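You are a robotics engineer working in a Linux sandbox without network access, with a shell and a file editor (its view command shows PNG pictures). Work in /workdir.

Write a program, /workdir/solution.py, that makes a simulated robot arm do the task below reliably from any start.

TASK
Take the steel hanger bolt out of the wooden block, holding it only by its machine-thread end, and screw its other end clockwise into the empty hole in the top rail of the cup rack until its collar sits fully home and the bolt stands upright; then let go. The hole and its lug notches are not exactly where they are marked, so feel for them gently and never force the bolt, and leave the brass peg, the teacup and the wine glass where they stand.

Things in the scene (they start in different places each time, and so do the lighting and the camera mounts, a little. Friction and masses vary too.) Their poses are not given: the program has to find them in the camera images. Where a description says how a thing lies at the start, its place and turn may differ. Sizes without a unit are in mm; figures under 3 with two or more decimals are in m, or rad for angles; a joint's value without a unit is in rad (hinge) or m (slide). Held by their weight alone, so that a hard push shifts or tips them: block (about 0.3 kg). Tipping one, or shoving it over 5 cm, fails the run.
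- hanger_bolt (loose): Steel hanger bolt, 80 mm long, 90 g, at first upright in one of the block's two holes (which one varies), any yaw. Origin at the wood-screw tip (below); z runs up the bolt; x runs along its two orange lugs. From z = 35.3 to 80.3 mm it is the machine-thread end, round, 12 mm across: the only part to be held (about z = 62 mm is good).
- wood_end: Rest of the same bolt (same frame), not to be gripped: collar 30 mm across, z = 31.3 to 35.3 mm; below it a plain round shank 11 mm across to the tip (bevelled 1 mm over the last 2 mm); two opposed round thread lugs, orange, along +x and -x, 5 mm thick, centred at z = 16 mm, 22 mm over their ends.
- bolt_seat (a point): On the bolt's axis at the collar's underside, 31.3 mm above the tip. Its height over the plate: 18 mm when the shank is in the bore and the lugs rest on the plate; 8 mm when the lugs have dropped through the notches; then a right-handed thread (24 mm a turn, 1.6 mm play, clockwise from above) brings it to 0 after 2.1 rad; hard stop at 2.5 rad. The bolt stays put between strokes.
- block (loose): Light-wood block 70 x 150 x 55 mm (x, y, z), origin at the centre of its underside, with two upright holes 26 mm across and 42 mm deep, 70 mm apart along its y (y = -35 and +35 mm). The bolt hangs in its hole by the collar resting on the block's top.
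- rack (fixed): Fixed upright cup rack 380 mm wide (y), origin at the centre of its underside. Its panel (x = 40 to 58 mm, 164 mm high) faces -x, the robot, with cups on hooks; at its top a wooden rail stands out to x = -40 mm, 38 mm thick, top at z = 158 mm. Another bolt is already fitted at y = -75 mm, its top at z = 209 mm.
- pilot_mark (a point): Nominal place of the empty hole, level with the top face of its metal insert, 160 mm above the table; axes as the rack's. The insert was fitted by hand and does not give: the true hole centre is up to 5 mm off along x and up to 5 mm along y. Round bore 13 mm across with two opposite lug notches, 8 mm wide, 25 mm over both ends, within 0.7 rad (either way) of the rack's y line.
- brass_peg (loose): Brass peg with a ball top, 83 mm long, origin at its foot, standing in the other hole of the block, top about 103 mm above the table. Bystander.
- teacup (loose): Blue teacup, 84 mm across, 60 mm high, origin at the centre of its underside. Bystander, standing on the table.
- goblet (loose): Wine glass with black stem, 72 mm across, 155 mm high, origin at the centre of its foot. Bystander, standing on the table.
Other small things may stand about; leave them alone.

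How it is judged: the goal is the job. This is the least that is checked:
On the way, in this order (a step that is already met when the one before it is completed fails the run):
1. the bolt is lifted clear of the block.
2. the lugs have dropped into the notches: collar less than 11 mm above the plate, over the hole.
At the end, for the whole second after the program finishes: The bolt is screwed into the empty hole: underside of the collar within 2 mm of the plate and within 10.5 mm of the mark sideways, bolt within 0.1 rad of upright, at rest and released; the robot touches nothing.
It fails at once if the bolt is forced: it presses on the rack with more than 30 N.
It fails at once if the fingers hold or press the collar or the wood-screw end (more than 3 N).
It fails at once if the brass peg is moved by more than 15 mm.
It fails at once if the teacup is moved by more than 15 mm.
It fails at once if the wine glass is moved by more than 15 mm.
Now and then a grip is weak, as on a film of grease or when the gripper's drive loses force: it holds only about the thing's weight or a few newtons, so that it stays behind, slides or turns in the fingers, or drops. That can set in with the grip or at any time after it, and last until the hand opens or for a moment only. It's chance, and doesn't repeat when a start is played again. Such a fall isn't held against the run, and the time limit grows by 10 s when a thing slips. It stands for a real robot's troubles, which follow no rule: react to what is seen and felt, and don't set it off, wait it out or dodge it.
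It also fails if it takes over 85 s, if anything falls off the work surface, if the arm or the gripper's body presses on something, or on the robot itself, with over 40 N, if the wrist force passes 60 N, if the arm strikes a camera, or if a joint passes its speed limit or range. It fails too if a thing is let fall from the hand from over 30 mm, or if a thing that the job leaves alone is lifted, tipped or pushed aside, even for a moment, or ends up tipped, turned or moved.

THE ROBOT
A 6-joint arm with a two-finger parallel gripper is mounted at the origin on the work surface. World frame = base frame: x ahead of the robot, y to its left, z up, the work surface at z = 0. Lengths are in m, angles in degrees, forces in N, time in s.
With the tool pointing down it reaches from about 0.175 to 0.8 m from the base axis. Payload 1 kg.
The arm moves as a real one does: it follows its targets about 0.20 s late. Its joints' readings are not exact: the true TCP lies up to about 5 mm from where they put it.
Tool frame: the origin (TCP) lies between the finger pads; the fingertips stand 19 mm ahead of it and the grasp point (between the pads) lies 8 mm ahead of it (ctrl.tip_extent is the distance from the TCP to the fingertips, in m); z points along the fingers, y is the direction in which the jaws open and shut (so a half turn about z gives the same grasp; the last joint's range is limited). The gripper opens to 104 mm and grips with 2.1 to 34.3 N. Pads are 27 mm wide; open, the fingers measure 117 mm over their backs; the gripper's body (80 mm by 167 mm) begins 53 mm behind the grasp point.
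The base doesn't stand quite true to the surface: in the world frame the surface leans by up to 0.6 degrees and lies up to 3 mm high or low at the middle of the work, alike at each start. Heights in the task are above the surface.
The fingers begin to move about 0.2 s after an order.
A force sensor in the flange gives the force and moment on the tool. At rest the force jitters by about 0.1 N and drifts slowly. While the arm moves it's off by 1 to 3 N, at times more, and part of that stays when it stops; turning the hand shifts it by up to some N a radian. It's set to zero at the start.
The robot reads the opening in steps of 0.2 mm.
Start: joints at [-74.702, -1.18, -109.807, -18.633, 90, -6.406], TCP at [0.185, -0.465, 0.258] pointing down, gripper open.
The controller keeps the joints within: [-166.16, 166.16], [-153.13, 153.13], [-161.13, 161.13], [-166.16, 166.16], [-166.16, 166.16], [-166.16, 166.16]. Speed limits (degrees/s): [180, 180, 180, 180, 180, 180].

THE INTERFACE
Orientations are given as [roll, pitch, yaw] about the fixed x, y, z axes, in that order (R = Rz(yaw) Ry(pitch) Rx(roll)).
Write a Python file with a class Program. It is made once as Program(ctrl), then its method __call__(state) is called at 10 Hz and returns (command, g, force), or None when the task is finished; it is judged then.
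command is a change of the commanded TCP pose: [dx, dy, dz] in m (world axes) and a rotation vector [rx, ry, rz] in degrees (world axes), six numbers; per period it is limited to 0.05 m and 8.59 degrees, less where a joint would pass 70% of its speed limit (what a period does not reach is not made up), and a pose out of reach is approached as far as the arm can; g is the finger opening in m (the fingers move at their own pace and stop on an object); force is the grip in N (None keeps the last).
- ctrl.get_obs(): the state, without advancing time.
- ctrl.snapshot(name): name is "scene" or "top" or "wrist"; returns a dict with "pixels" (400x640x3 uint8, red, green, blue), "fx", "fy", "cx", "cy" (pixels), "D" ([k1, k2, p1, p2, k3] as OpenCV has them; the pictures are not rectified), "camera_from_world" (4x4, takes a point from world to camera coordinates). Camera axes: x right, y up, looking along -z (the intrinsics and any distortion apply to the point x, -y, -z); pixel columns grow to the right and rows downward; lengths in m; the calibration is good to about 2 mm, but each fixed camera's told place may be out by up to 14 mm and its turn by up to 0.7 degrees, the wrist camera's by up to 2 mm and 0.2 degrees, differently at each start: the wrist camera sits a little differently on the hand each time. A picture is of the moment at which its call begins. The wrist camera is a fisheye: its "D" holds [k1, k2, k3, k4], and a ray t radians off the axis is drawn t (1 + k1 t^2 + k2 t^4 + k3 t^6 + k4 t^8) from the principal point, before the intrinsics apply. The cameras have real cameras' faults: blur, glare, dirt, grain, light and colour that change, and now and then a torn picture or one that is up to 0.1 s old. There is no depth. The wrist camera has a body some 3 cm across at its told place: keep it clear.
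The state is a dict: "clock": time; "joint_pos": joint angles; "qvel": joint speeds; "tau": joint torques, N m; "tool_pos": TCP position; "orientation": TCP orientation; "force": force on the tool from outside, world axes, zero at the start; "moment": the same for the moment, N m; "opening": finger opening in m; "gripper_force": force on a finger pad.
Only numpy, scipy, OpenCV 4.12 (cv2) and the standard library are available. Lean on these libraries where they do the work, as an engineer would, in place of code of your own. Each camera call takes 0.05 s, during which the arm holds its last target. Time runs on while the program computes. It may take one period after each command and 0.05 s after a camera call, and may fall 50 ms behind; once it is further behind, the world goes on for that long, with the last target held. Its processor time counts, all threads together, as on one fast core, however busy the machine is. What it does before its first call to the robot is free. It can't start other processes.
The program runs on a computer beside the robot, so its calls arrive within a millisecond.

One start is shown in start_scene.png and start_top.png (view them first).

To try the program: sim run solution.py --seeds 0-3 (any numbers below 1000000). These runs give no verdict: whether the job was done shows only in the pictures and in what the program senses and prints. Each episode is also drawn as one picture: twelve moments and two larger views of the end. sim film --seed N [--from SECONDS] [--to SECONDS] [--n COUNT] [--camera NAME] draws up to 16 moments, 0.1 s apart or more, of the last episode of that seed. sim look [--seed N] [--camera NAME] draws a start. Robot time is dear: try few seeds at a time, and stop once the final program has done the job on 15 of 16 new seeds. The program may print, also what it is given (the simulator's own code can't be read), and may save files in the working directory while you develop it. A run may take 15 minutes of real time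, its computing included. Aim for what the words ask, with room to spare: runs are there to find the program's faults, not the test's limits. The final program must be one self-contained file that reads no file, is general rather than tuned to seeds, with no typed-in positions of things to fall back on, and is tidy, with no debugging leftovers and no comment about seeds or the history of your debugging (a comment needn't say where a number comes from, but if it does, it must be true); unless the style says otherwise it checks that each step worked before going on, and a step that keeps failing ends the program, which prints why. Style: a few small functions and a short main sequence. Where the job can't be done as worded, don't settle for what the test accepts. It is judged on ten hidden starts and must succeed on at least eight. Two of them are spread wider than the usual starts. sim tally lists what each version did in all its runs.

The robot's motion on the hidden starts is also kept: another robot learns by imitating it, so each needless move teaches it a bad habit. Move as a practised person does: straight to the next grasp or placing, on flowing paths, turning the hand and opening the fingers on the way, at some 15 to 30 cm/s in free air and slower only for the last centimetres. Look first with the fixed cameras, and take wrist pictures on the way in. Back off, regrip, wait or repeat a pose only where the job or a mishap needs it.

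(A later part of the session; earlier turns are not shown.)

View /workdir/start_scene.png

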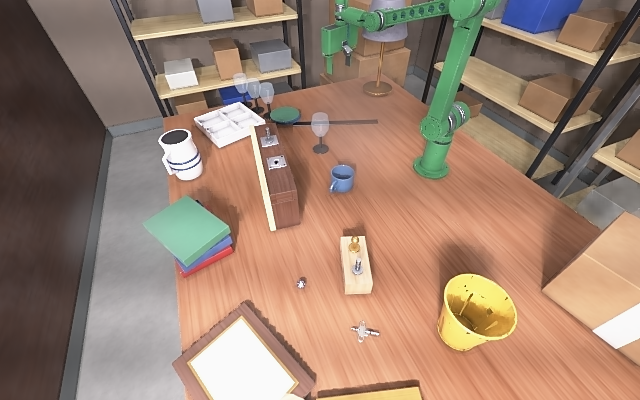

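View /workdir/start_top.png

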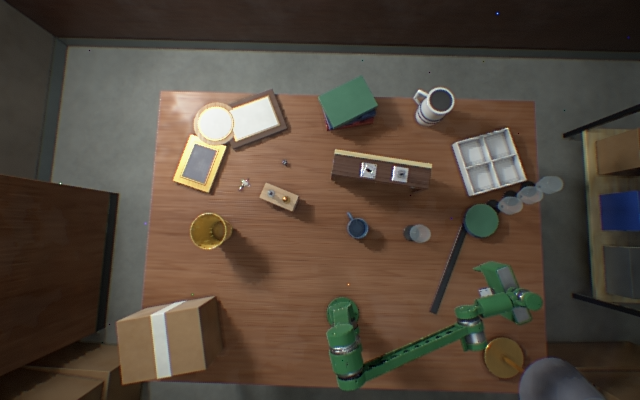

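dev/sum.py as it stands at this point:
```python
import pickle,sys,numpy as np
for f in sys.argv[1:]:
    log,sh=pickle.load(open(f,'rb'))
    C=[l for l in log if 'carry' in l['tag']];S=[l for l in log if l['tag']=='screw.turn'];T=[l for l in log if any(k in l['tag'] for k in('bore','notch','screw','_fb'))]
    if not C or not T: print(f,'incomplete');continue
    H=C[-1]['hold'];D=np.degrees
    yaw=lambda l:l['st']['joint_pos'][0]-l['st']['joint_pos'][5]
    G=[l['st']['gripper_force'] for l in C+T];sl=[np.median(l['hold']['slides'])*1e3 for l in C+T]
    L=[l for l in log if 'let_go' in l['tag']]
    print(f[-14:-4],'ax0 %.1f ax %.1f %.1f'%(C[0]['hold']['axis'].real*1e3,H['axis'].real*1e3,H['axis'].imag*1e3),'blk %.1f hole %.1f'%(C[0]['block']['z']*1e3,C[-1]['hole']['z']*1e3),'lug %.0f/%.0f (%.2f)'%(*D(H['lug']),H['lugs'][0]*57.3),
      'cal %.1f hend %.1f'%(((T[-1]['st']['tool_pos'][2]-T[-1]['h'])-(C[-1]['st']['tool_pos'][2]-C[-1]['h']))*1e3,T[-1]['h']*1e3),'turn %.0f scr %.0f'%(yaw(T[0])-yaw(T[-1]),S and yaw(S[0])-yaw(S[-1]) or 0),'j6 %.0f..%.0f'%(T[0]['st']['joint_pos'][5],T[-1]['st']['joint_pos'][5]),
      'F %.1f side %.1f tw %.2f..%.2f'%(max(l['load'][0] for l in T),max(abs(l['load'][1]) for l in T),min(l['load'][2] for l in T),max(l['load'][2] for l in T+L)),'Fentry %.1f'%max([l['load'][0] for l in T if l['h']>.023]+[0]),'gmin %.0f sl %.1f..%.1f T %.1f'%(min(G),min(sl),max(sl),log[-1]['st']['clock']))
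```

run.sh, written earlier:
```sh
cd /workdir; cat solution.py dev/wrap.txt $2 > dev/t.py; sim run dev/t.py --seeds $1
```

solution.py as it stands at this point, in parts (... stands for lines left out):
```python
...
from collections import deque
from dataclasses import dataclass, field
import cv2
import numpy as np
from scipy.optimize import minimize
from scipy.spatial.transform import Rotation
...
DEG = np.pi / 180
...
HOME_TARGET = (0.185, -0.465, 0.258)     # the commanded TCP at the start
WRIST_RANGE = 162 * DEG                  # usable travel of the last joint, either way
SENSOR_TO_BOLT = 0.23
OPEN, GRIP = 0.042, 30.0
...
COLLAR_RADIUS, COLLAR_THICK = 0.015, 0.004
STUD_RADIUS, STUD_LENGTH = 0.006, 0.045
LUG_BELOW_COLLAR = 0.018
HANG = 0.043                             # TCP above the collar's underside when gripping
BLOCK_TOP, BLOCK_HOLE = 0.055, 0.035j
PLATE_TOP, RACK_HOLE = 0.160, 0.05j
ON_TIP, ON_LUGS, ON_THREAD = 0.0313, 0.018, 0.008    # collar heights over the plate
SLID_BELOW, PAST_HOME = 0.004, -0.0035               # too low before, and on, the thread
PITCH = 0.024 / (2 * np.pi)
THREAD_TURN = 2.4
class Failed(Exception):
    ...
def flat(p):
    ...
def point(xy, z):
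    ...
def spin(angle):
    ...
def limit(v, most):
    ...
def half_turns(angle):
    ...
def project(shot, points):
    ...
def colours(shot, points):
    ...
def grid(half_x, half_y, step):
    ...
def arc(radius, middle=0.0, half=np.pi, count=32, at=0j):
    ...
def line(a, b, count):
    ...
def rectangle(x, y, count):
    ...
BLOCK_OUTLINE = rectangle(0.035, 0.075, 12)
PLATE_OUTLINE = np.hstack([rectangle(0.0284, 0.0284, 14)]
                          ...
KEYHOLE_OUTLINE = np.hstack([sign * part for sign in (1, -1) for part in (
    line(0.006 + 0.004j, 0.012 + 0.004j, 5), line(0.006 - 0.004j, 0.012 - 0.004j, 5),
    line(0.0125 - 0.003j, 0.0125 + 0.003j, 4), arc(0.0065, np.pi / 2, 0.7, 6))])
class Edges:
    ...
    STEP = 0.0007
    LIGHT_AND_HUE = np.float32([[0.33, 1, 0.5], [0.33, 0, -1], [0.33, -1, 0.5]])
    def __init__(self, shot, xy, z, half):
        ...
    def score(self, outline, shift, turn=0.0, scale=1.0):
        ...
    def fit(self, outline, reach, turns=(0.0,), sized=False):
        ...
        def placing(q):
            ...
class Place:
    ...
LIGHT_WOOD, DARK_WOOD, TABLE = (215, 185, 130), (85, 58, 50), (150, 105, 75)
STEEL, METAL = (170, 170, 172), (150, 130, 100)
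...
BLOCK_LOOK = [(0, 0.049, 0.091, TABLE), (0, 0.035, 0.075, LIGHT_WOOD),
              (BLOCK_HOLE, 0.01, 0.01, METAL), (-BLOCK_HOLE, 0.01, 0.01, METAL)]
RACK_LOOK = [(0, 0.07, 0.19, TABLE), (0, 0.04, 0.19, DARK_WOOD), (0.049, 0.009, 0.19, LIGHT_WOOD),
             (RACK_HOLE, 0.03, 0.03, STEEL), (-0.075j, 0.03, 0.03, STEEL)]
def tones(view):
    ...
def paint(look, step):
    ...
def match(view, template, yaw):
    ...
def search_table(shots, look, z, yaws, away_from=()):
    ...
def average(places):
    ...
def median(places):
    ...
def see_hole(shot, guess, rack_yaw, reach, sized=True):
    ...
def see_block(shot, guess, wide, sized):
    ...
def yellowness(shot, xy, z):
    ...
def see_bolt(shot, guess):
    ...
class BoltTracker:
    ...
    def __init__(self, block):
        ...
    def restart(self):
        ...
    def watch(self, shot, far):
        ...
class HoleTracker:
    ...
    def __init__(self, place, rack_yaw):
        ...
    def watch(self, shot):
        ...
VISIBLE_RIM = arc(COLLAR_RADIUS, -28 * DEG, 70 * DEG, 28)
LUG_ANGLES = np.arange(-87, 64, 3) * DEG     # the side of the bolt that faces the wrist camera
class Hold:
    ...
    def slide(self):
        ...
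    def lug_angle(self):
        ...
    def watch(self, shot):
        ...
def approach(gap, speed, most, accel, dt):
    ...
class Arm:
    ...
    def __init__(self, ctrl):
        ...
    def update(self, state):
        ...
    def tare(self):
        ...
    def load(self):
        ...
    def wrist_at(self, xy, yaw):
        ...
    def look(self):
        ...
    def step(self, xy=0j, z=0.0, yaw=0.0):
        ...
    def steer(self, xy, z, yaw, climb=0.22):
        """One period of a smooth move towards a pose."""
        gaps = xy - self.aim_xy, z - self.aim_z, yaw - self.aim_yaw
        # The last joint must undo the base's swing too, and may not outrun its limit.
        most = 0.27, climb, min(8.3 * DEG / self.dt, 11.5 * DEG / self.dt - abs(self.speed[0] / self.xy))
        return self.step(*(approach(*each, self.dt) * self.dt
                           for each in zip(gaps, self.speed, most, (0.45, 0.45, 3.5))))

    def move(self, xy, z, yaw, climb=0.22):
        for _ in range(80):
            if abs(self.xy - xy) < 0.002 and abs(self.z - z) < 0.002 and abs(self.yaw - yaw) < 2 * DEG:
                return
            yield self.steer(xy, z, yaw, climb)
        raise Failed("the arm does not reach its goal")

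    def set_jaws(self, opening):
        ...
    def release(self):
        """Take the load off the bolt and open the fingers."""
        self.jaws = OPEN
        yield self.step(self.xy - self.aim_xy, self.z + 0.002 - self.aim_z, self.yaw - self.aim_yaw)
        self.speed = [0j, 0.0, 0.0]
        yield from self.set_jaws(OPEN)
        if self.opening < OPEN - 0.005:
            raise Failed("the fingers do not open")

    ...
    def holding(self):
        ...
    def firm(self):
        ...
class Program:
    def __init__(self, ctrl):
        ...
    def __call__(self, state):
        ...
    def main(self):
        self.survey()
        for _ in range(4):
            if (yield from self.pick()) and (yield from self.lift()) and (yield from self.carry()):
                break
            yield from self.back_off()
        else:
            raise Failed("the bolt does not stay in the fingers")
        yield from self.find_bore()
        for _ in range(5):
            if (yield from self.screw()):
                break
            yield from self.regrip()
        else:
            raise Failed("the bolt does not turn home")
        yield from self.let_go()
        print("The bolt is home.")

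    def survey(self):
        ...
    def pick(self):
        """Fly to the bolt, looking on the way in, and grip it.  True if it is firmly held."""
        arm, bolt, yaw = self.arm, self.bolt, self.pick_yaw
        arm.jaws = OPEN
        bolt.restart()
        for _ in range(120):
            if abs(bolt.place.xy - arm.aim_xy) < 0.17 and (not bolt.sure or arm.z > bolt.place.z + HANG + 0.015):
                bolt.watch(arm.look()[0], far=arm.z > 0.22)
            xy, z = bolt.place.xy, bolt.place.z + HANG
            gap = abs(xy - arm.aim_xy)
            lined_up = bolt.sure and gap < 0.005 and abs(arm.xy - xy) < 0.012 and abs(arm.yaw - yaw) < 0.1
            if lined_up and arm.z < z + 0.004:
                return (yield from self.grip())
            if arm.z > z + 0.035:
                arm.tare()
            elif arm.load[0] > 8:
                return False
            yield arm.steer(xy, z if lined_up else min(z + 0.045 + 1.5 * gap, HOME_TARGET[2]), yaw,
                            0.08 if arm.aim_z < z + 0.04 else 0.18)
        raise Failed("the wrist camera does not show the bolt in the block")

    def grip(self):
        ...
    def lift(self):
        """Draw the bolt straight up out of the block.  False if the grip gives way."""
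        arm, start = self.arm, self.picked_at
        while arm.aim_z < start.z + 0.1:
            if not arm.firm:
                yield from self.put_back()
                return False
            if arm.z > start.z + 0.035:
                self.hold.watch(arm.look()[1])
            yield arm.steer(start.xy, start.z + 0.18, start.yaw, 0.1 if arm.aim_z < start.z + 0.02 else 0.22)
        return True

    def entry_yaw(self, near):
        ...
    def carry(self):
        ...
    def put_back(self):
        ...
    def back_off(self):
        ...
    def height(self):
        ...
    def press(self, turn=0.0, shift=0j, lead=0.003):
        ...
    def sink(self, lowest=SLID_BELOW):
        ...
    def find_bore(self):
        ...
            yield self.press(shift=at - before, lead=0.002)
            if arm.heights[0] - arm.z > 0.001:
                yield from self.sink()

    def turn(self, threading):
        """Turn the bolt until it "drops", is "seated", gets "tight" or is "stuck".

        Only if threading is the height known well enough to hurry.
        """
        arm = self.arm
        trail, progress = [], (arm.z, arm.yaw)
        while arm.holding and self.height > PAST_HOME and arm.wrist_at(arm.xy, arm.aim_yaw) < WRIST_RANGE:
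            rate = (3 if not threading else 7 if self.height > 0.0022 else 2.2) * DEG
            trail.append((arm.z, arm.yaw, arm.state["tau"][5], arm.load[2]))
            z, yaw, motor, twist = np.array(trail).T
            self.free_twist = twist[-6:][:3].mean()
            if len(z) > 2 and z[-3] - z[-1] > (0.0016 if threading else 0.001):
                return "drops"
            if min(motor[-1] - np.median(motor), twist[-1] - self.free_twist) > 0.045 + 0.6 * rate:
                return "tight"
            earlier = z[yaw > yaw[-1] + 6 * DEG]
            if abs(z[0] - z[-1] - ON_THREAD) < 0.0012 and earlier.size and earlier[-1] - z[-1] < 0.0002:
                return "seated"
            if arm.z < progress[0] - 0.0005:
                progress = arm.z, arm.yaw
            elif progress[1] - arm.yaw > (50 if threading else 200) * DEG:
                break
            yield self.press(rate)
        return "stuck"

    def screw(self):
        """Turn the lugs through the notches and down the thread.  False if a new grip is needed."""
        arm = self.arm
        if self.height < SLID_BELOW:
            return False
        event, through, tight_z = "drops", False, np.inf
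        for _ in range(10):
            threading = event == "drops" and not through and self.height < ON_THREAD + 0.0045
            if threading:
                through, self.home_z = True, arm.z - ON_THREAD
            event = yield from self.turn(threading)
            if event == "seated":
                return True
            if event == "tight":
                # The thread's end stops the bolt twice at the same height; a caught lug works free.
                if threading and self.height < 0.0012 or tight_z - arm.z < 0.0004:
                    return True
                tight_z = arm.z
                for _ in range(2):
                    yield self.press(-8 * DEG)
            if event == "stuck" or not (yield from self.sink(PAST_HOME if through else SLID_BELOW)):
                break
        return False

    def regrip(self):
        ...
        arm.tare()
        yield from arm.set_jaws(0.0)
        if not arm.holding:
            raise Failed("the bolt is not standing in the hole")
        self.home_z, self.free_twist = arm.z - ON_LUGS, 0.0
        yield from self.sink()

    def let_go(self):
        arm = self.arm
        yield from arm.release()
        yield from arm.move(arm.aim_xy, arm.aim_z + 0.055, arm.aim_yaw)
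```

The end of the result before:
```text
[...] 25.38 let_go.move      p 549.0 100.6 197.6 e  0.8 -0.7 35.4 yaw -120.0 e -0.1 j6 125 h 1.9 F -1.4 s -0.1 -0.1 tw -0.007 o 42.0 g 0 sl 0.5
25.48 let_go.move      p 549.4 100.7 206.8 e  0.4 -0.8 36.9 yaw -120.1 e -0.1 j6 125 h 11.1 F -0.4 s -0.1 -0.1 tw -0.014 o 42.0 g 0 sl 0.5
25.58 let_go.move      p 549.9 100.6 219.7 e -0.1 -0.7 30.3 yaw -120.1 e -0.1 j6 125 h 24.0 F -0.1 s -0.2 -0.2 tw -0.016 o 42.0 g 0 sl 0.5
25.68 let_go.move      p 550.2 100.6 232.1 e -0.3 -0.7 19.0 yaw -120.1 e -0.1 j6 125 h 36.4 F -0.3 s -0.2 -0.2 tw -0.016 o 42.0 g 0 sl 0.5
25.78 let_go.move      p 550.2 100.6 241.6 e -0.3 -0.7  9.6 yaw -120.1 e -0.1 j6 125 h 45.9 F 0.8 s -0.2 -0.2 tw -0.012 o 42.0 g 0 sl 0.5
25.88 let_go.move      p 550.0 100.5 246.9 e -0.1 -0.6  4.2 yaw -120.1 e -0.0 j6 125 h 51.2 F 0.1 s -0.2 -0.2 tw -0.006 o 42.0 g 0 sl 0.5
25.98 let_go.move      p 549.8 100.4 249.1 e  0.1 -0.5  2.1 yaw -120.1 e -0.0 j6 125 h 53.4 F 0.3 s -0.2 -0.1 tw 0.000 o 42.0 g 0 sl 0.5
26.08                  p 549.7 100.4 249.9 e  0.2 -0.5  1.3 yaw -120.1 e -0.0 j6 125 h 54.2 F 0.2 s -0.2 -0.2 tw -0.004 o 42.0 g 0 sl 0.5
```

```bash
cd /workdir && cat > dev/zz.py <<'E'
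import pickle,sys,numpy as np
for f in sys.argv[1:]:
    log,sh=pickle.load(open(f,'rb'))
    segs=[];prev=None
    for l in log:
        s=l['st'];t=l['tag']
        if any(k in t for k in('bore','screw','regrip','let_go')):
            if t!=prev: segs.append([t,[]])
            segs[-1][1].append((s['tool_pos'][2]*1e3,s['joint_pos'][0]-s['joint_pos'][5]));prev=t
    print(f[-14:],' | '.join('%s z%.1f>%.1f y%.0f>%.0f'%(t.split('.')[-1],v[0][0],v[-1][0],v[0][1],v[-1][1]) for t,v in segs if 'move' not in t))
E
python3 dev/zz.py data/b4/* data/r*; ls pics | head -50; sim film --help
```

```text
9318189461.pkl sink z236.1>206.9 y-17>-17 | turn z206.8>199.2 y-17>-150 | release z199.2>199.2 y-152>-152 | set_jaws z199.1>198.9 y-154>-152
9327063714.pkl sink z238.2>216.1 y72>71 | turn z215.9>215.7 y71>69 | sink z214.4>206.8 y67>62 | turn z206.7>199.2 y62>-75 | release z199.1>199.1 y-77>-77 | set_jaws z199.1>198.8 y-79>-77
9338373065.pkl sink z235.6>205.5 y12>12 | turn z205.3>197.9 y12>-116 | release z197.9>197.9 y-118>-118 | set_jaws z197.9>197.8 y-120>-118
9363745147.pkl sink z235.3>211.6 y50>50 | turn z211.5>203.9 y50>-88 | release z203.9>203.9 y-91>-91 | set_jaws z203.9>203.5 y-94>-91
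9445355015.pkl sink z240.1>207.4 y109>107 | turn z207.3>199.5 y107>-33 | release z199.5>199.5 y-35>-35 | set_jaws z199.5>199.0 y-37>-35
9455420583.pkl sink z236.3>218.9 y57>57 | turn z218.7>216.9 y57>9 | sink z216.3>209.1 y6>0 | turn z209.0>201.6 y0>-130 | release z201.5>201.5 y-132>-132 | set_jaws z201.5>200.7 y-134>-132
r100309085.pkl sink z236.8>217.0 y107>107 | turn z216.9>216.1 y107>-7 | sink z214.5>207.2 y-10>-16 | turn z207.1>199.6 y-16>-149 | release z199.6>199.6 y-151>-151 | set_jaws z199.6>197.8 y-153>-151
r285601786.pkl sink z235.8>205.7 y11>10 | turn z205.6>198.2 y10>-117 | release z198.1>198.1 y-120>-120 | set_jaws z198.1>198.1 y-122>-120
r452536767.pkl sink z238.4>204.6 y109>109 | release z203.4>203.4 y109>109 | set_jaws z203.4>201.3 y109>109 | set_jaws z209.4>210.1 y109>109 | sink z210.1>210.0 y109>109 | turn z209.9>202.5 y109>-29 | release z202.4>202.4 y-32>-32 | set_jaws z202.4>202.0 y-35>-32
9645700197.pkl sink z236.7>218.8 y57>57 | turn z218.5>217.6 y57>57 | sink z216.6>204.8 y56>51 | release z203.6>203.6 y51>51 | set_jaws z203.4>201.1 y51>51 | set_jaws z208.2>209.6 y51>51 | sink z209.6>209.2 y51>51 | turn z209.1>208.8 y51>6 | sink z207.3>203.8 y3>-5 | turn z203.7>203.3 y-5>-14 | screw z203.1>203.1 y-20>-26 | sink z203.0>202.8 y-26>-16 | turn z202.7>202.7 y-15>-18 | screw z202.6>202.5 y-21>-23 | sink z202.5>202.0 y-21>-12 | turn z201.9>201.9 y-12>-13 | screw z201.8>201.7 y-15>-17 | sink z201.6>201.2 y-15>-6 | turn z201.2>201.2 y-6>-6 | screw z201.2>201.2 y-7>-9 | sink z201.1>200.8 y-7>2 | turn z200.8>194.2 y3>-114 | screw z194.2>194.2 y-117>-119 | sink z194.1>194.1 y-118>-111 | turn z194.1>194.2 y-111>-117 | release z194.2>194.2 y-120>-120 | set_jaws z194.2>192.6 y-123>-120
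9806698457.pkl sink z236.7>216.0 y69>69 | turn z215.8>215.3 y69>67 | sink z212.8>206.9 y65>61 | turn z206.8>195.4 y61>-130 | release z195.2>195.2 y-132>-132 | set_jaws z195.2>194.2 y-134>-133 | set_jaws z208.5>209.5 y-106>-105 | sink z209.5>209.5 y-105>-105 | turn z209.4>209.2 y-105>-112 | screw z209.2>209.1 y-115>-117 | sink z209.1>209.2 y-115>-106 | turn z209.2>209.2 y-105>-111 | release z209.2>209.2 y-114>-114 | set_jaws z209.2>209.2 y-116>-114
9947270744.pkl sink z237.7>230.7 y109>109 | find_bore z230.6>230.3 y109>109 | sink z227.5>207.4 y109>106 | turn z207.3>199.6 y106>-33 | release z199.6>199.6 y-35>-35 | set_jaws z199.6>198.8 y-37>-36
film_19_0.png
film_19_1.png
film_19_2.png
film_22_3.png
film_22_4.png
film_22_5.png
film_24_3.png
film_24_4.png
film_28_5.png
film_28_6.png
film_28_7.png
film_28_8.png
film_34_10.png
film_34_11.png
film_34_6.png
film_34_7.png
film_34_8.png
film_34_9.png
film_42_12.png
film_42_13.png
film_42_14.png
film_42_15.png
film_42_16.png
film_42_6.png
film_42_8.png
film_42_9.png
film_48_13.png
film_48_15.png
film_48_16.png
film_48_17.png
film_48_18.png
film_48_19.png
film_49_19.png
film_50_17.png
film_51_18.png
film_52_15.png
film_53_16.png
film_54_18.png
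look_1.png
look_2.png
look_3.png
look_4.png
m.png
o.png
usage: sim film [-h] [--seed SEED] [--from START] [--to STOP] [--n N]
                [--camera CAMERA]

options:
  -h, --help       show this help message and exit
  --seed SEED
  --from START
  --to STOP
  --n N
  --camera CAMERA
```

```bash
cd /workdir && python3 - <<'E'
s=open('solution.py').read()
def rep(a,b):
    global s
    assert s.count(a)==1,a
    s=s.replace(a,b)
rep('''        self.jaws = OPEN
        yield self.step(self.xy - self.aim_xy''','''        yield self.step(self.xy - self.aim_xy''')
rep('''        for _ in range(5):
            if (yield from self.screw()):''','''        for regrips in range(5):
            if (yield from self.screw(regripped=regrips > 0)):''')
rep('''            rate = (3 if not threading else 7 if self.height > 0.0022 else 2.2) * DEG
''','''            running = threading and self.height < ON_THREAD - 0.0008
            rate = (3 if not running else 7 if self.height > 0.0022 else 2.2) * DEG
''')
rep('''    def screw(self):''','''    def screw(self, regripped):''')
rep('''        event, through, tight_z = "drops", False, np.inf
''','''        event, through = "drops", False
        tight_z, landed_z = np.inf, np.inf if regripped else arm.z
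''')
rep('''            if event == "seated":
                return True
            if event == "tight":
                # The thread's end stops the bolt twice at the same height; a caught lug works free.
                if threading and self.height < 0.0012 or tight_z - arm.z < 0.0004:
                    return True
''','''            if event == "seated" or event == "tight" and threading and self.height < 0.0012:
                return True
            if event == "tight":
                # Stopped twice at one height, the bolt is home, or wedged if it has only just dropped.
                if tight_z - arm.z < 0.0003:
                    return landed_z - arm.z > ON_THREAD / 2
''')
rep('''                break
        return False

    def regrip''','''                break
            if event == "drops":
                landed_z = arm.z
        return False

    def regrip''')
open('solution.py','w').write(s)
E
mkdir -p data/b5; mv data/r*.pkl data/b5/; sh dev/run.sh 19 dev/hA.txt; python3 dev/zz.py data/r*;python3 dev/sum.py data/r*
```

```text
seed 19: ran (23.12 s, 0.17 s of it while the program computed)
  peaks (forces smoothed over 0.04 s; joint_speed as a share of its limit): {'wrist_N': 9.79, 'joint_speed': 0.54}
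  printed:
    weak at 8.0667
    The bolt is home.
    /workdir/data/r1172260925.pkl PICK@0.0 grip@4.5 set_jaws@4.6 LIFT@5.1 CARRY@5.8 sink@8.1 release@11.0 set_jaws@11.1 move@11.7 set_jaws@12.0 sink@12.5 turn@13.0 sink@14.7 turn@15.7 SCREW@19.0 sink@19.2 turn@19.6 release@20.2 set_jaws@20.3 move@20.9 @21.8
seed 19 drawn, picture: /workdir/pics/film_55_19.png
1 run
1172260925.pkl sink z236.2>205.3 y57>57 | release z204.0>204.0 y57>57 | set_jaws z202.8>202.1 y57>57 | set_jaws z208.8>209.9 y57>57 | sink z209.9>209.7 y57>57 | turn z209.6>209.3 y57>15 | sink z208.3>199.8 y12>3 | turn z199.6>193.3 y3>-131 | screw z193.3>193.2 y-133>-135 | sink z193.2>193.2 y-133>-123 | turn z193.2>193.3 y-122>-131 | release z193.3>193.3 y-134>-134 | set_jaws z193.2>192.0 y-137>-134
1172260925 ax0 -1.7 ax -1.7 1.7 blk 56.3 hole 158.1 lug 78/35 (0.04) cal -9.1 hend 1.7 turn 188 scr 188 j6 -52..136 F 10.6 side 4.1 tw -0.11..0.14 Fentry 0.1 gmin 2 sl -0.1..-0.1 T 21.8
```

```bash
cd /workdir && python3 - <<'E'
s=open('solution.py').read()
def rep(a,b):
    global s
    assert s.count(a)==1,a
    s=s.replace(a,b)
rep('''        event, through = "drops", False
        tight_z, landed_z = np.inf, np.inf if regripped else arm.z
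        for _ in range(10):
''','''        event, through, dropped, tight_z = "drops", False, not regripped, np.inf
        for _ in range(10):
            if event == "drops":
                self.landed = Place(arm.xy, arm.z, arm.yaw)
''')
rep('''            event = yield from self.turn(threading)
''','''            event = yield from self.turn(threading)
            dropped |= event == "drops"
''')
rep("return landed_z - arm.z > ON_THREAD / 2","return not dropped or self.landed.z - arm.z > ON_THREAD / 2")
rep('''            if event == "drops":
                landed_z = arm.z
''','')
rep('''        yield from self.let_go()
        print("The bolt is home.")
''','''        yield from self.let_go()
''')
rep('''    def let_go(self):
        arm = self.arm
        yield from arm.release()
        yield from arm.move(arm.aim_xy, arm.aim_z + 0.055, arm.aim_yaw)''','''    def let_go(self):
        """Open the hand and rise clear of the bolt."""
        arm = self.arm
        turned, sunk = self.landed.yaw - arm.yaw, self.landed.z - arm.z
        yield from arm.release()
        yield from arm.move(arm.aim_xy, arm.aim_z + 0.055, arm.aim_yaw)
        print(f"The bolt is home, after {turned:.1f} rad and {1000 * sunk:.1f} mm of thread.")''')
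rep('''                break
            yield from self.back_off()''','''                break
            print("The grip is not firm: picking the bolt again.")
            yield from self.back_off()''')
rep('''                break
            yield from self.regrip()''','''                break
            print("The bolt does not follow the hand: gripping afresh.")
            yield from self.regrip()''')
rep('''    def move(self, xy, z, yaw, climb=0.22):''','''    def move(self, xy, z, yaw):''')
rep("yield self.steer(xy, z, yaw, climb)","yield self.steer(xy, z, yaw)")
rep("Only if threading is the height known well enough to hurry.","If threading, the height is known, so the turn can be quick once the bolt follows the thread.")
open('solution.py','w').write(s)
E
python3 -m pyflakes solution.py; awk 'length>120' solution.py; sed -n 668,745p solution.py; sim run solution.py --seeds 100-103
```

```text

    def turn(self, threading):
        """Turn the bolt until it "drops", is "seated", gets "tight" or is "stuck".

        If threading, the height is known, so the turn can be quick once the bolt follows the thread.
        """
        arm = self.arm
        trail, progress = [], (arm.z, arm.yaw)
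        while arm.holding and self.height > PAST_HOME and arm.wrist_at(arm.xy, arm.aim_yaw) < WRIST_RANGE:
            running = threading and self.height < ON_THREAD - 0.0008
            rate = (3 if not running else 7 if self.height > 0.0022 else 2.2) * DEG
            trail.append((arm.z, arm.yaw, arm.state["tau"][5], arm.load[2]))
            z, yaw, motor, twist = np.array(trail).T
            self.free_twist = twist[-6:][:3].mean()
            if len(z) > 2 and z[-3] - z[-1] > (0.0016 if threading else 0.001):
                return "drops"
            if min(motor[-1] - np.median(motor), twist[-1] - self.free_twist) > 0.045 + 0.6 * rate:
                return "tight"
            earlier = z[yaw > yaw[-1] + 6 * DEG]
            if abs(z[0] - z[-1] - ON_THREAD) < 0.0012 and earlier.size and earlier[-1] - z[-1] < 0.0002:
                return "seated"
            if arm.z < progress[0] - 0.0005:
                progress = arm.z, arm.yaw
            elif progress[1] - arm.yaw > (50 if threading else 200) * DEG:
                break
            yield self.press(rate)
        return "stuck"

    def screw(self, regripped):
        """Turn the lugs through the notches and down the thread.  False if a new grip is needed."""
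        arm = self.arm
        if self.height < SLID_BELOW:
            return False
        event, through, dropped, tight_z = "drops", False, not regripped, np.inf
        for _ in range(10):
            if event == "drops":
                self.landed = Place(arm.xy, arm.z, arm.yaw)
            threading = event == "drops" and not through and self.height < ON_THREAD + 0.0045
            if threading:
                through, self.home_z = True, arm.z - ON_THREAD
            event = yield from self.turn(threading)
            dropped |= event == "drops"
            if event == "seated" or event == "tight" and threading and self.height < 0.0012:
                return True
            if event == "tight":
                # Stopped twice at one height, the bolt is home, or wedged if it has only just dropped.
                if tight_z - arm.z < 0.0003:
                    return not dropped or self.landed.z - arm.z > ON_THREAD / 2
                tight_z = arm.z
                for _ in range(2):
                    yield self.press(-8 * DEG)
            if event == "stuck" or not (yield from self.sink(PAST_HOME if through else SLID_BELOW)):
                break
        return False

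    def regrip(self):
        """Leave the bolt standing in the hole, wind the wrist back as needed and grip afresh."""
        arm = self.arm
        room = np.clip(self.height / PITCH, 0.3, 3.0) + 0.9
        yield from arm.release()
        axis = arm.aim_xy + self.hold.axis * spin(arm.aim_yaw)
        yaw = arm.aim_yaw + max(arm.wrist_at(axis, arm.aim_yaw) + room - WRIST_RANGE, 0)
        # This height suits the bolt wherever it stands, from on its lugs down to home.
        yield from arm.move(axis - self.hold.axis * spin(yaw), self.hole.place.z + HANG + 0.01, yaw)
        arm.tare()
        yield from arm.set_jaws(0.0)
        if not arm.holding:
            raise Failed("the bolt is not standing in the hole")
        self.home_z, self.free_twist = arm.z - ON_LUGS, 0.0
        yield from self.sink()

    def let_go(self):
        """Open the hand and rise clear of the bolt."""
        arm = self.arm
        turned, sunk = self.landed.yaw - arm.yaw, self.landed.z - arm.z
        yield from arm.release()
        yield from arm.move(arm.aim_xy, arm.aim_z + 0.055, arm.aim_yaw)
        print(f"The bolt is home, after {turned:.1f} rad and {1000 * sunk:.1f} mm of thread.")
seed 100: ran (21.18 s, 0.18 s of it while the program computed)
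  peaks (forces smoothed over 0.04 s; joint_speed as a share of its limit): {'wrist_N': 7.19, 'joint_speed': 0.59}
  printed:
    The grip is not firm: picking the bolt again.
    The bolt is home, after 2.6 rad and 7.6 mm of thread.
seed 101: ran (19.69 s, 0.14 s of it while the program computed)
  peaks (forces smoothed over 0.04 s; joint_speed as a share of its limit): {'wrist_N': 8.11, 'joint_speed': 0.39}
  printed:
    The bolt is home, after 2.4 rad and 7.6 mm of thread.
seed 102: ran (19.45 s, 0.1 s of it while the program computed)
  peaks (forces smoothed over 0.04 s; joint_speed as a share of its limit): {'wrist_N': 10.82, 'joint_speed': 0.4}
  printed:
    The bolt is home, after 2.4 rad and 7.6 mm of thread.
seed 103: ran (18.03 s, 0.13 s of it while the program computed)
  peaks (forces smoothed over 0.04 s; joint_speed as a share of its limit): {'wrist_N': 6.75, 'joint_speed': 0.39}
  printed:
    The bolt is home, after 2.4 rad and 7.5 mm of thread.
seed 100 drawn, picture: /workdir/pics/film_59_100.png
seed 101 drawn, picture: /workdir/pics/film_59_101.png
seed 102 drawn, picture: /workdir/pics/film_59_102.png
seed 103 drawn, picture: /workdir/pics/film_59_103.png
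4 run
```

View /workdir/pics/film_59_100.png

```bash
cd /workdir && sim run solution.py --seeds 104-107
```

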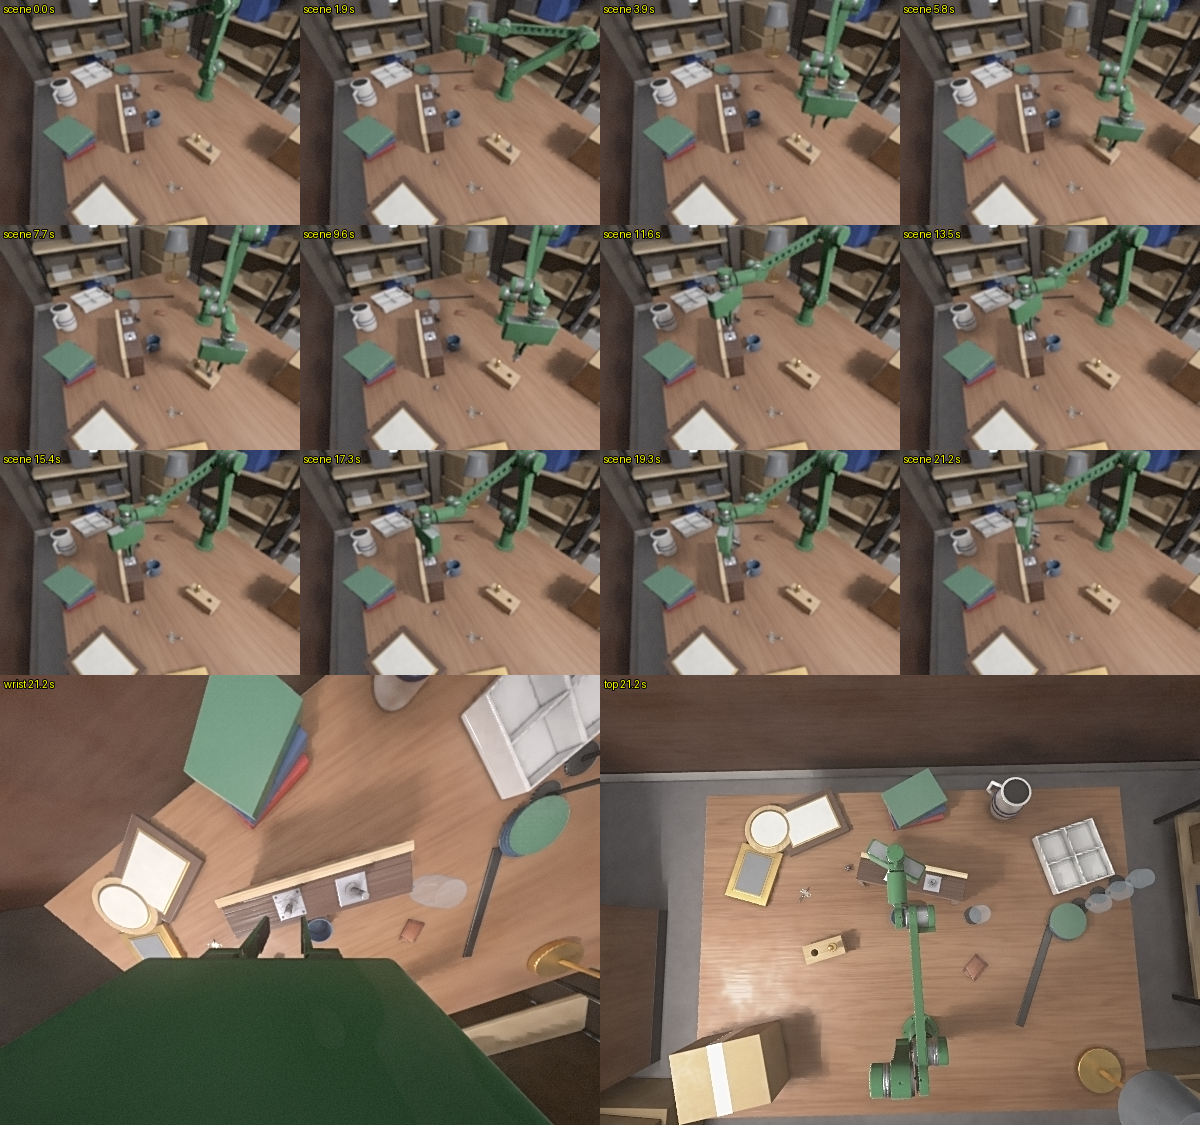

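```text
seed 104: ran (18.61 s, 0.36 s of it while the program computed)
  peaks (forces smoothed over 0.04 s; joint_speed as a share of its limit): {'wrist_N': 6.82, 'joint_speed': 0.58}
  printed:
    The bolt is home, after 2.5 rad and 7.6 mm of thread.
seed 105: ran (17.19 s, 0.29 s of it while the program computed)
  peaks (forces smoothed over 0.04 s; joint_speed as a share of its limit): {'wrist_N': 8.32, 'joint_speed': 0.39}
  printed:
    The bolt is home, after 2.5 rad and 7.7 mm of thread.
seed 106: ran (18.81 s, 0.46 s of it while the program computed)
  peaks (forces smoothed over 0.04 s; joint_speed as a share of its limit): {'wrist_N': 6.69, 'joint_speed': 0.39}
  printed:
    The bolt is home, after 2.4 rad and 7.6 mm of thread.
seed 107: ran (16.68 s, 0.28 s of it while the program computed)
  peaks (forces smoothed over 0.04 s; joint_speed as a share of its limit): {'wrist_N': 6.63, 'joint_speed': 0.5}
  printed:
    The bolt is home, after 2.4 rad and 7.8 mm of thread.
seed 104 drawn, picture: /workdir/pics/film_63_104.png
seed 105 drawn, picture: /workdir/pics/film_63_105.png
seed 106 drawn, picture: /workdir/pics/film_63_106.png
seed 107 drawn, picture: /workdir/pics/film_63_107.png
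4 run
```

```bash
cd /workdir && sim run solution.py --seeds 108-111
```

```bash
cd /workdir && sim run solution.py --seeds 112-115; sim tally | tail -4
```

```text
seed 108: ran (18.11 s, 0.11 s of it while the program computed)
  peaks (forces smoothed over 0.04 s; joint_speed as a share of its limit): {'wrist_N': 9.04, 'joint_speed': 0.39}
  printed:
    The bolt is home, after 2.4 rad and 7.6 mm of thread.
seed 109: ran (17.38 s, 0.23 s of it while the program computed)
  peaks (forces smoothed over 0.04 s; joint_speed as a share of its limit): {'wrist_N': 10.39, 'joint_speed': 0.41}
  printed:
    The bolt is home, after 2.4 rad and 7.5 mm of thread.
seed 110: ran (17.53 s, 0.08 s of it while the program computed)
  peaks (forces smoothed over 0.04 s; joint_speed as a share of its limit): {'wrist_N': 6.44, 'joint_speed': 0.52}
  printed:
    The bolt is home, after 2.2 rad and 7.6 mm of thread.
seed 111: ran (17.48 s, 0.13 s of it while the program computed)
  peaks (forces smoothed over 0.04 s; joint_speed as a share of its limit): {'wrist_N': 7.14, 'joint_speed': 0.39}
  printed:
    The bolt is home, after 2.4 rad and 7.5 mm of thread.
seed 108 drawn, picture: /workdir/pics/film_67_108.png
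seed 109 drawn, picture: /workdir/pics/film_67_109.png
seed 110 drawn, picture: /workdir/pics/film_67_110.png
seed 111 drawn, picture: /workdir/pics/film_67_111.png
4 run
```

```text
seed 112: ran (17.39 s, 0.09 s of it while the program computed)
  peaks (forces smoothed over 0.04 s; joint_speed as a share of its limit): {'wrist_N': 8.0, 'joint_speed': 0.39}
  printed:
    The bolt is home, after 2.4 rad and 7.6 mm of thread.
seed 113: ran (20.71 s, 0.16 s of it while the program computed)
  peaks (forces smoothed over 0.04 s; joint_speed as a share of its limit): {'wrist_N': 8.9, 'joint_speed': 0.39}
  printed:
    The grip is not firm: picking the bolt again.
    The bolt is home, after 2.5 rad and 7.5 mm of thread.
seed 114: ran (17.67 s, 0.12 s of it while the program computed)
  peaks (forces smoothed over 0.04 s; joint_speed as a share of its limit): {'wrist_N': 6.59, 'joint_speed': 0.54}
  printed:
    The bolt is home, after 2.4 rad and 7.5 mm of thread.
seed 115: ran (17.77 s, 0.28 s of it while the program computed)
  peaks (forces smoothed over 0.04 s; joint_speed as a share of its limit): {'wrist_N': 9.53, 'joint_speed': 0.39}
  printed:
    The bolt is home, after 2.4 rad and 7.5 mm of thread.
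seed 112 drawn, picture: /workdir/pics/film_71_112.png
seed 113 drawn, picture: /workdir/pics/film_71_113.png
seed 114 drawn, picture: /workdir/pics/film_71_114.png
seed 115 drawn, picture: /workdir/pics/film_71_115.png
4 run
version 13, dev/t.py: 1 runs, on seeds 16; peak wrist force 8 N, highest fall 0 mm, largest shift of a thing to be left alone 0 mm
version 14, dev/t.py: 1 runs, on seeds 18; peak wrist force 7 N, highest fall 0 mm, largest shift of a thing to be left alone 0 mm
version 15, dev/t.py: 1 runs, on seeds 19; peak wrist force 10 N, highest fall 0 mm, largest shift of a thing to be left alone 0 mm
version 16, solution.py as it stands: 16 runs, on seeds 100-115; peak wrist force 11 N, highest fall 0 mm, largest shift of a thing to be left alone 0 mm
```

```bash
cd /workdir && python3 - <<'E'
import cv2,glob,numpy as np
T=[]
for n in range(100,116):
    im=cv2.imread(sorted(glob.glob(f'pics/film_*_{n}.png'))[-1])
    c=cv2.resize(im[845:965,215:365],None,fx=2.4,fy=2.4,interpolation=cv2.INTER_CUBIC)
    cv2.putText(c,str(n),(4,18),0,.6,(0,255,255),2);T.append(c)
cv2.imwrite('pics/ends.png',np.vstack([np.hstack(T[i:i+4]) for i in range(0,16,4)]))
E
grep -n -i -E "seed|debug|pickle|open\(|TODO" solution.py; sim tally | head -3
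```

View /workdir/pics/ends.png

```text
versions 1-4: 24 runs
version 5, dev/t.py: 4 runs, on seeds 5-8; peak wrist force 12 N, highest fall 2 mm, largest shift of a thing to be left alone 0 mm
version 6, dev/t.py: 6 runs, on seeds 6-11; peak wrist force 11 N, highest fall 0 mm, largest shift of a thing to be left alone 0 mm
```

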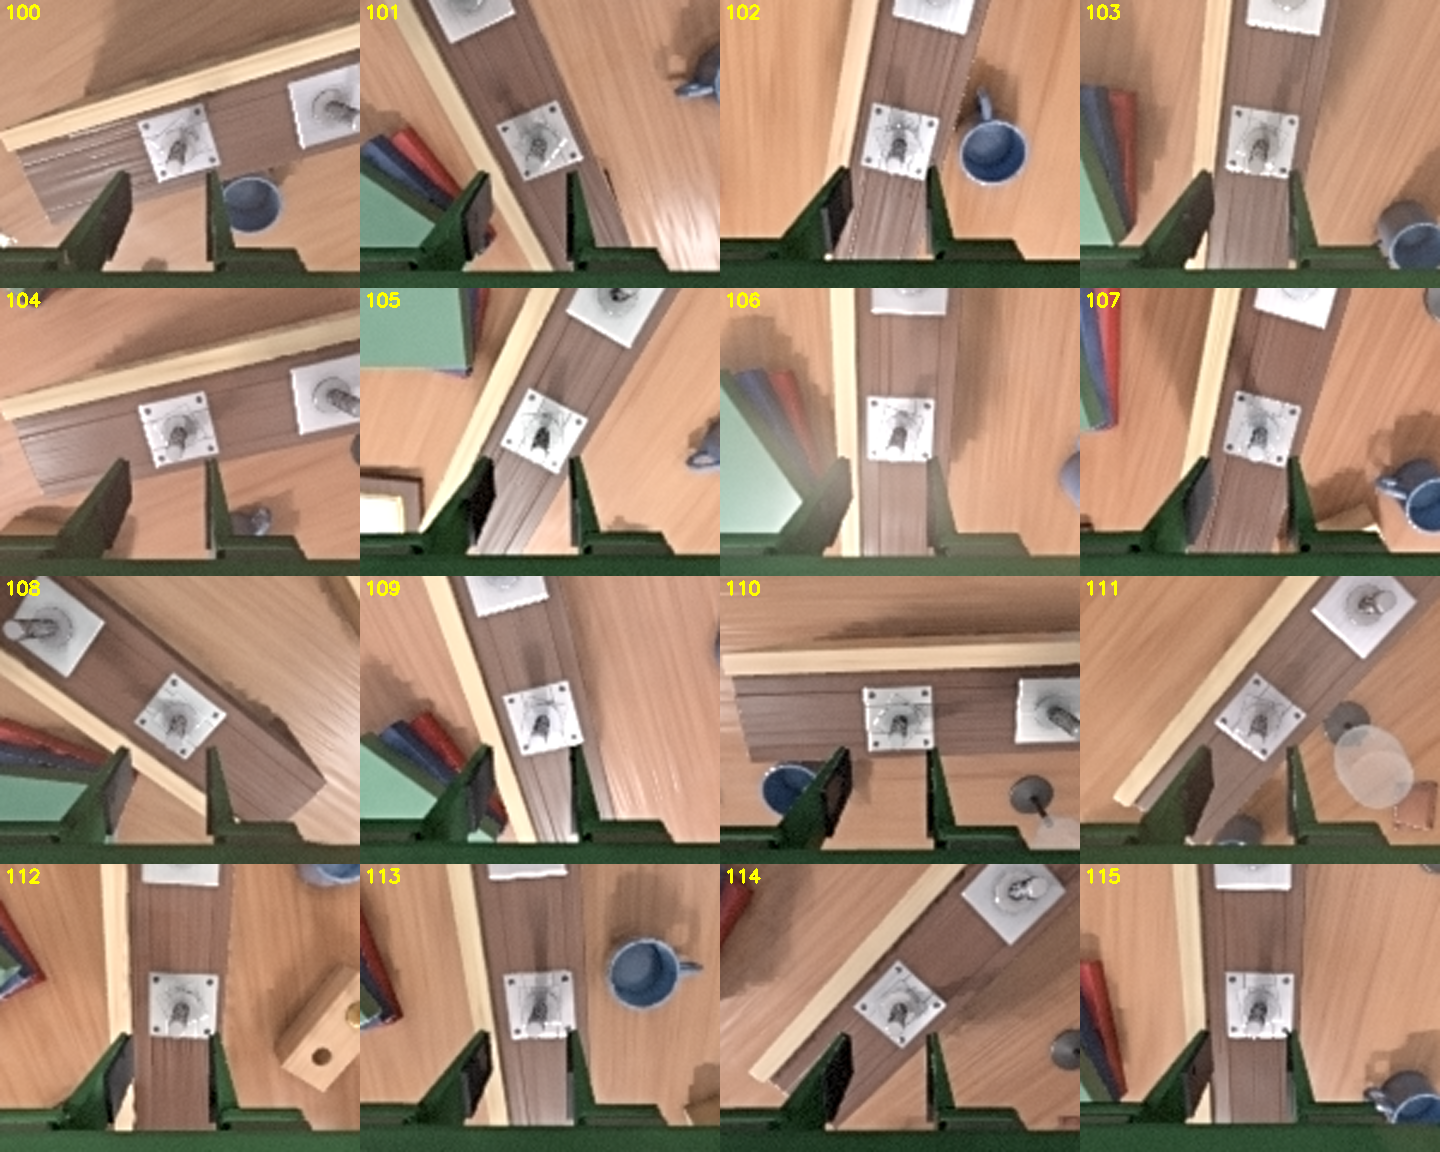

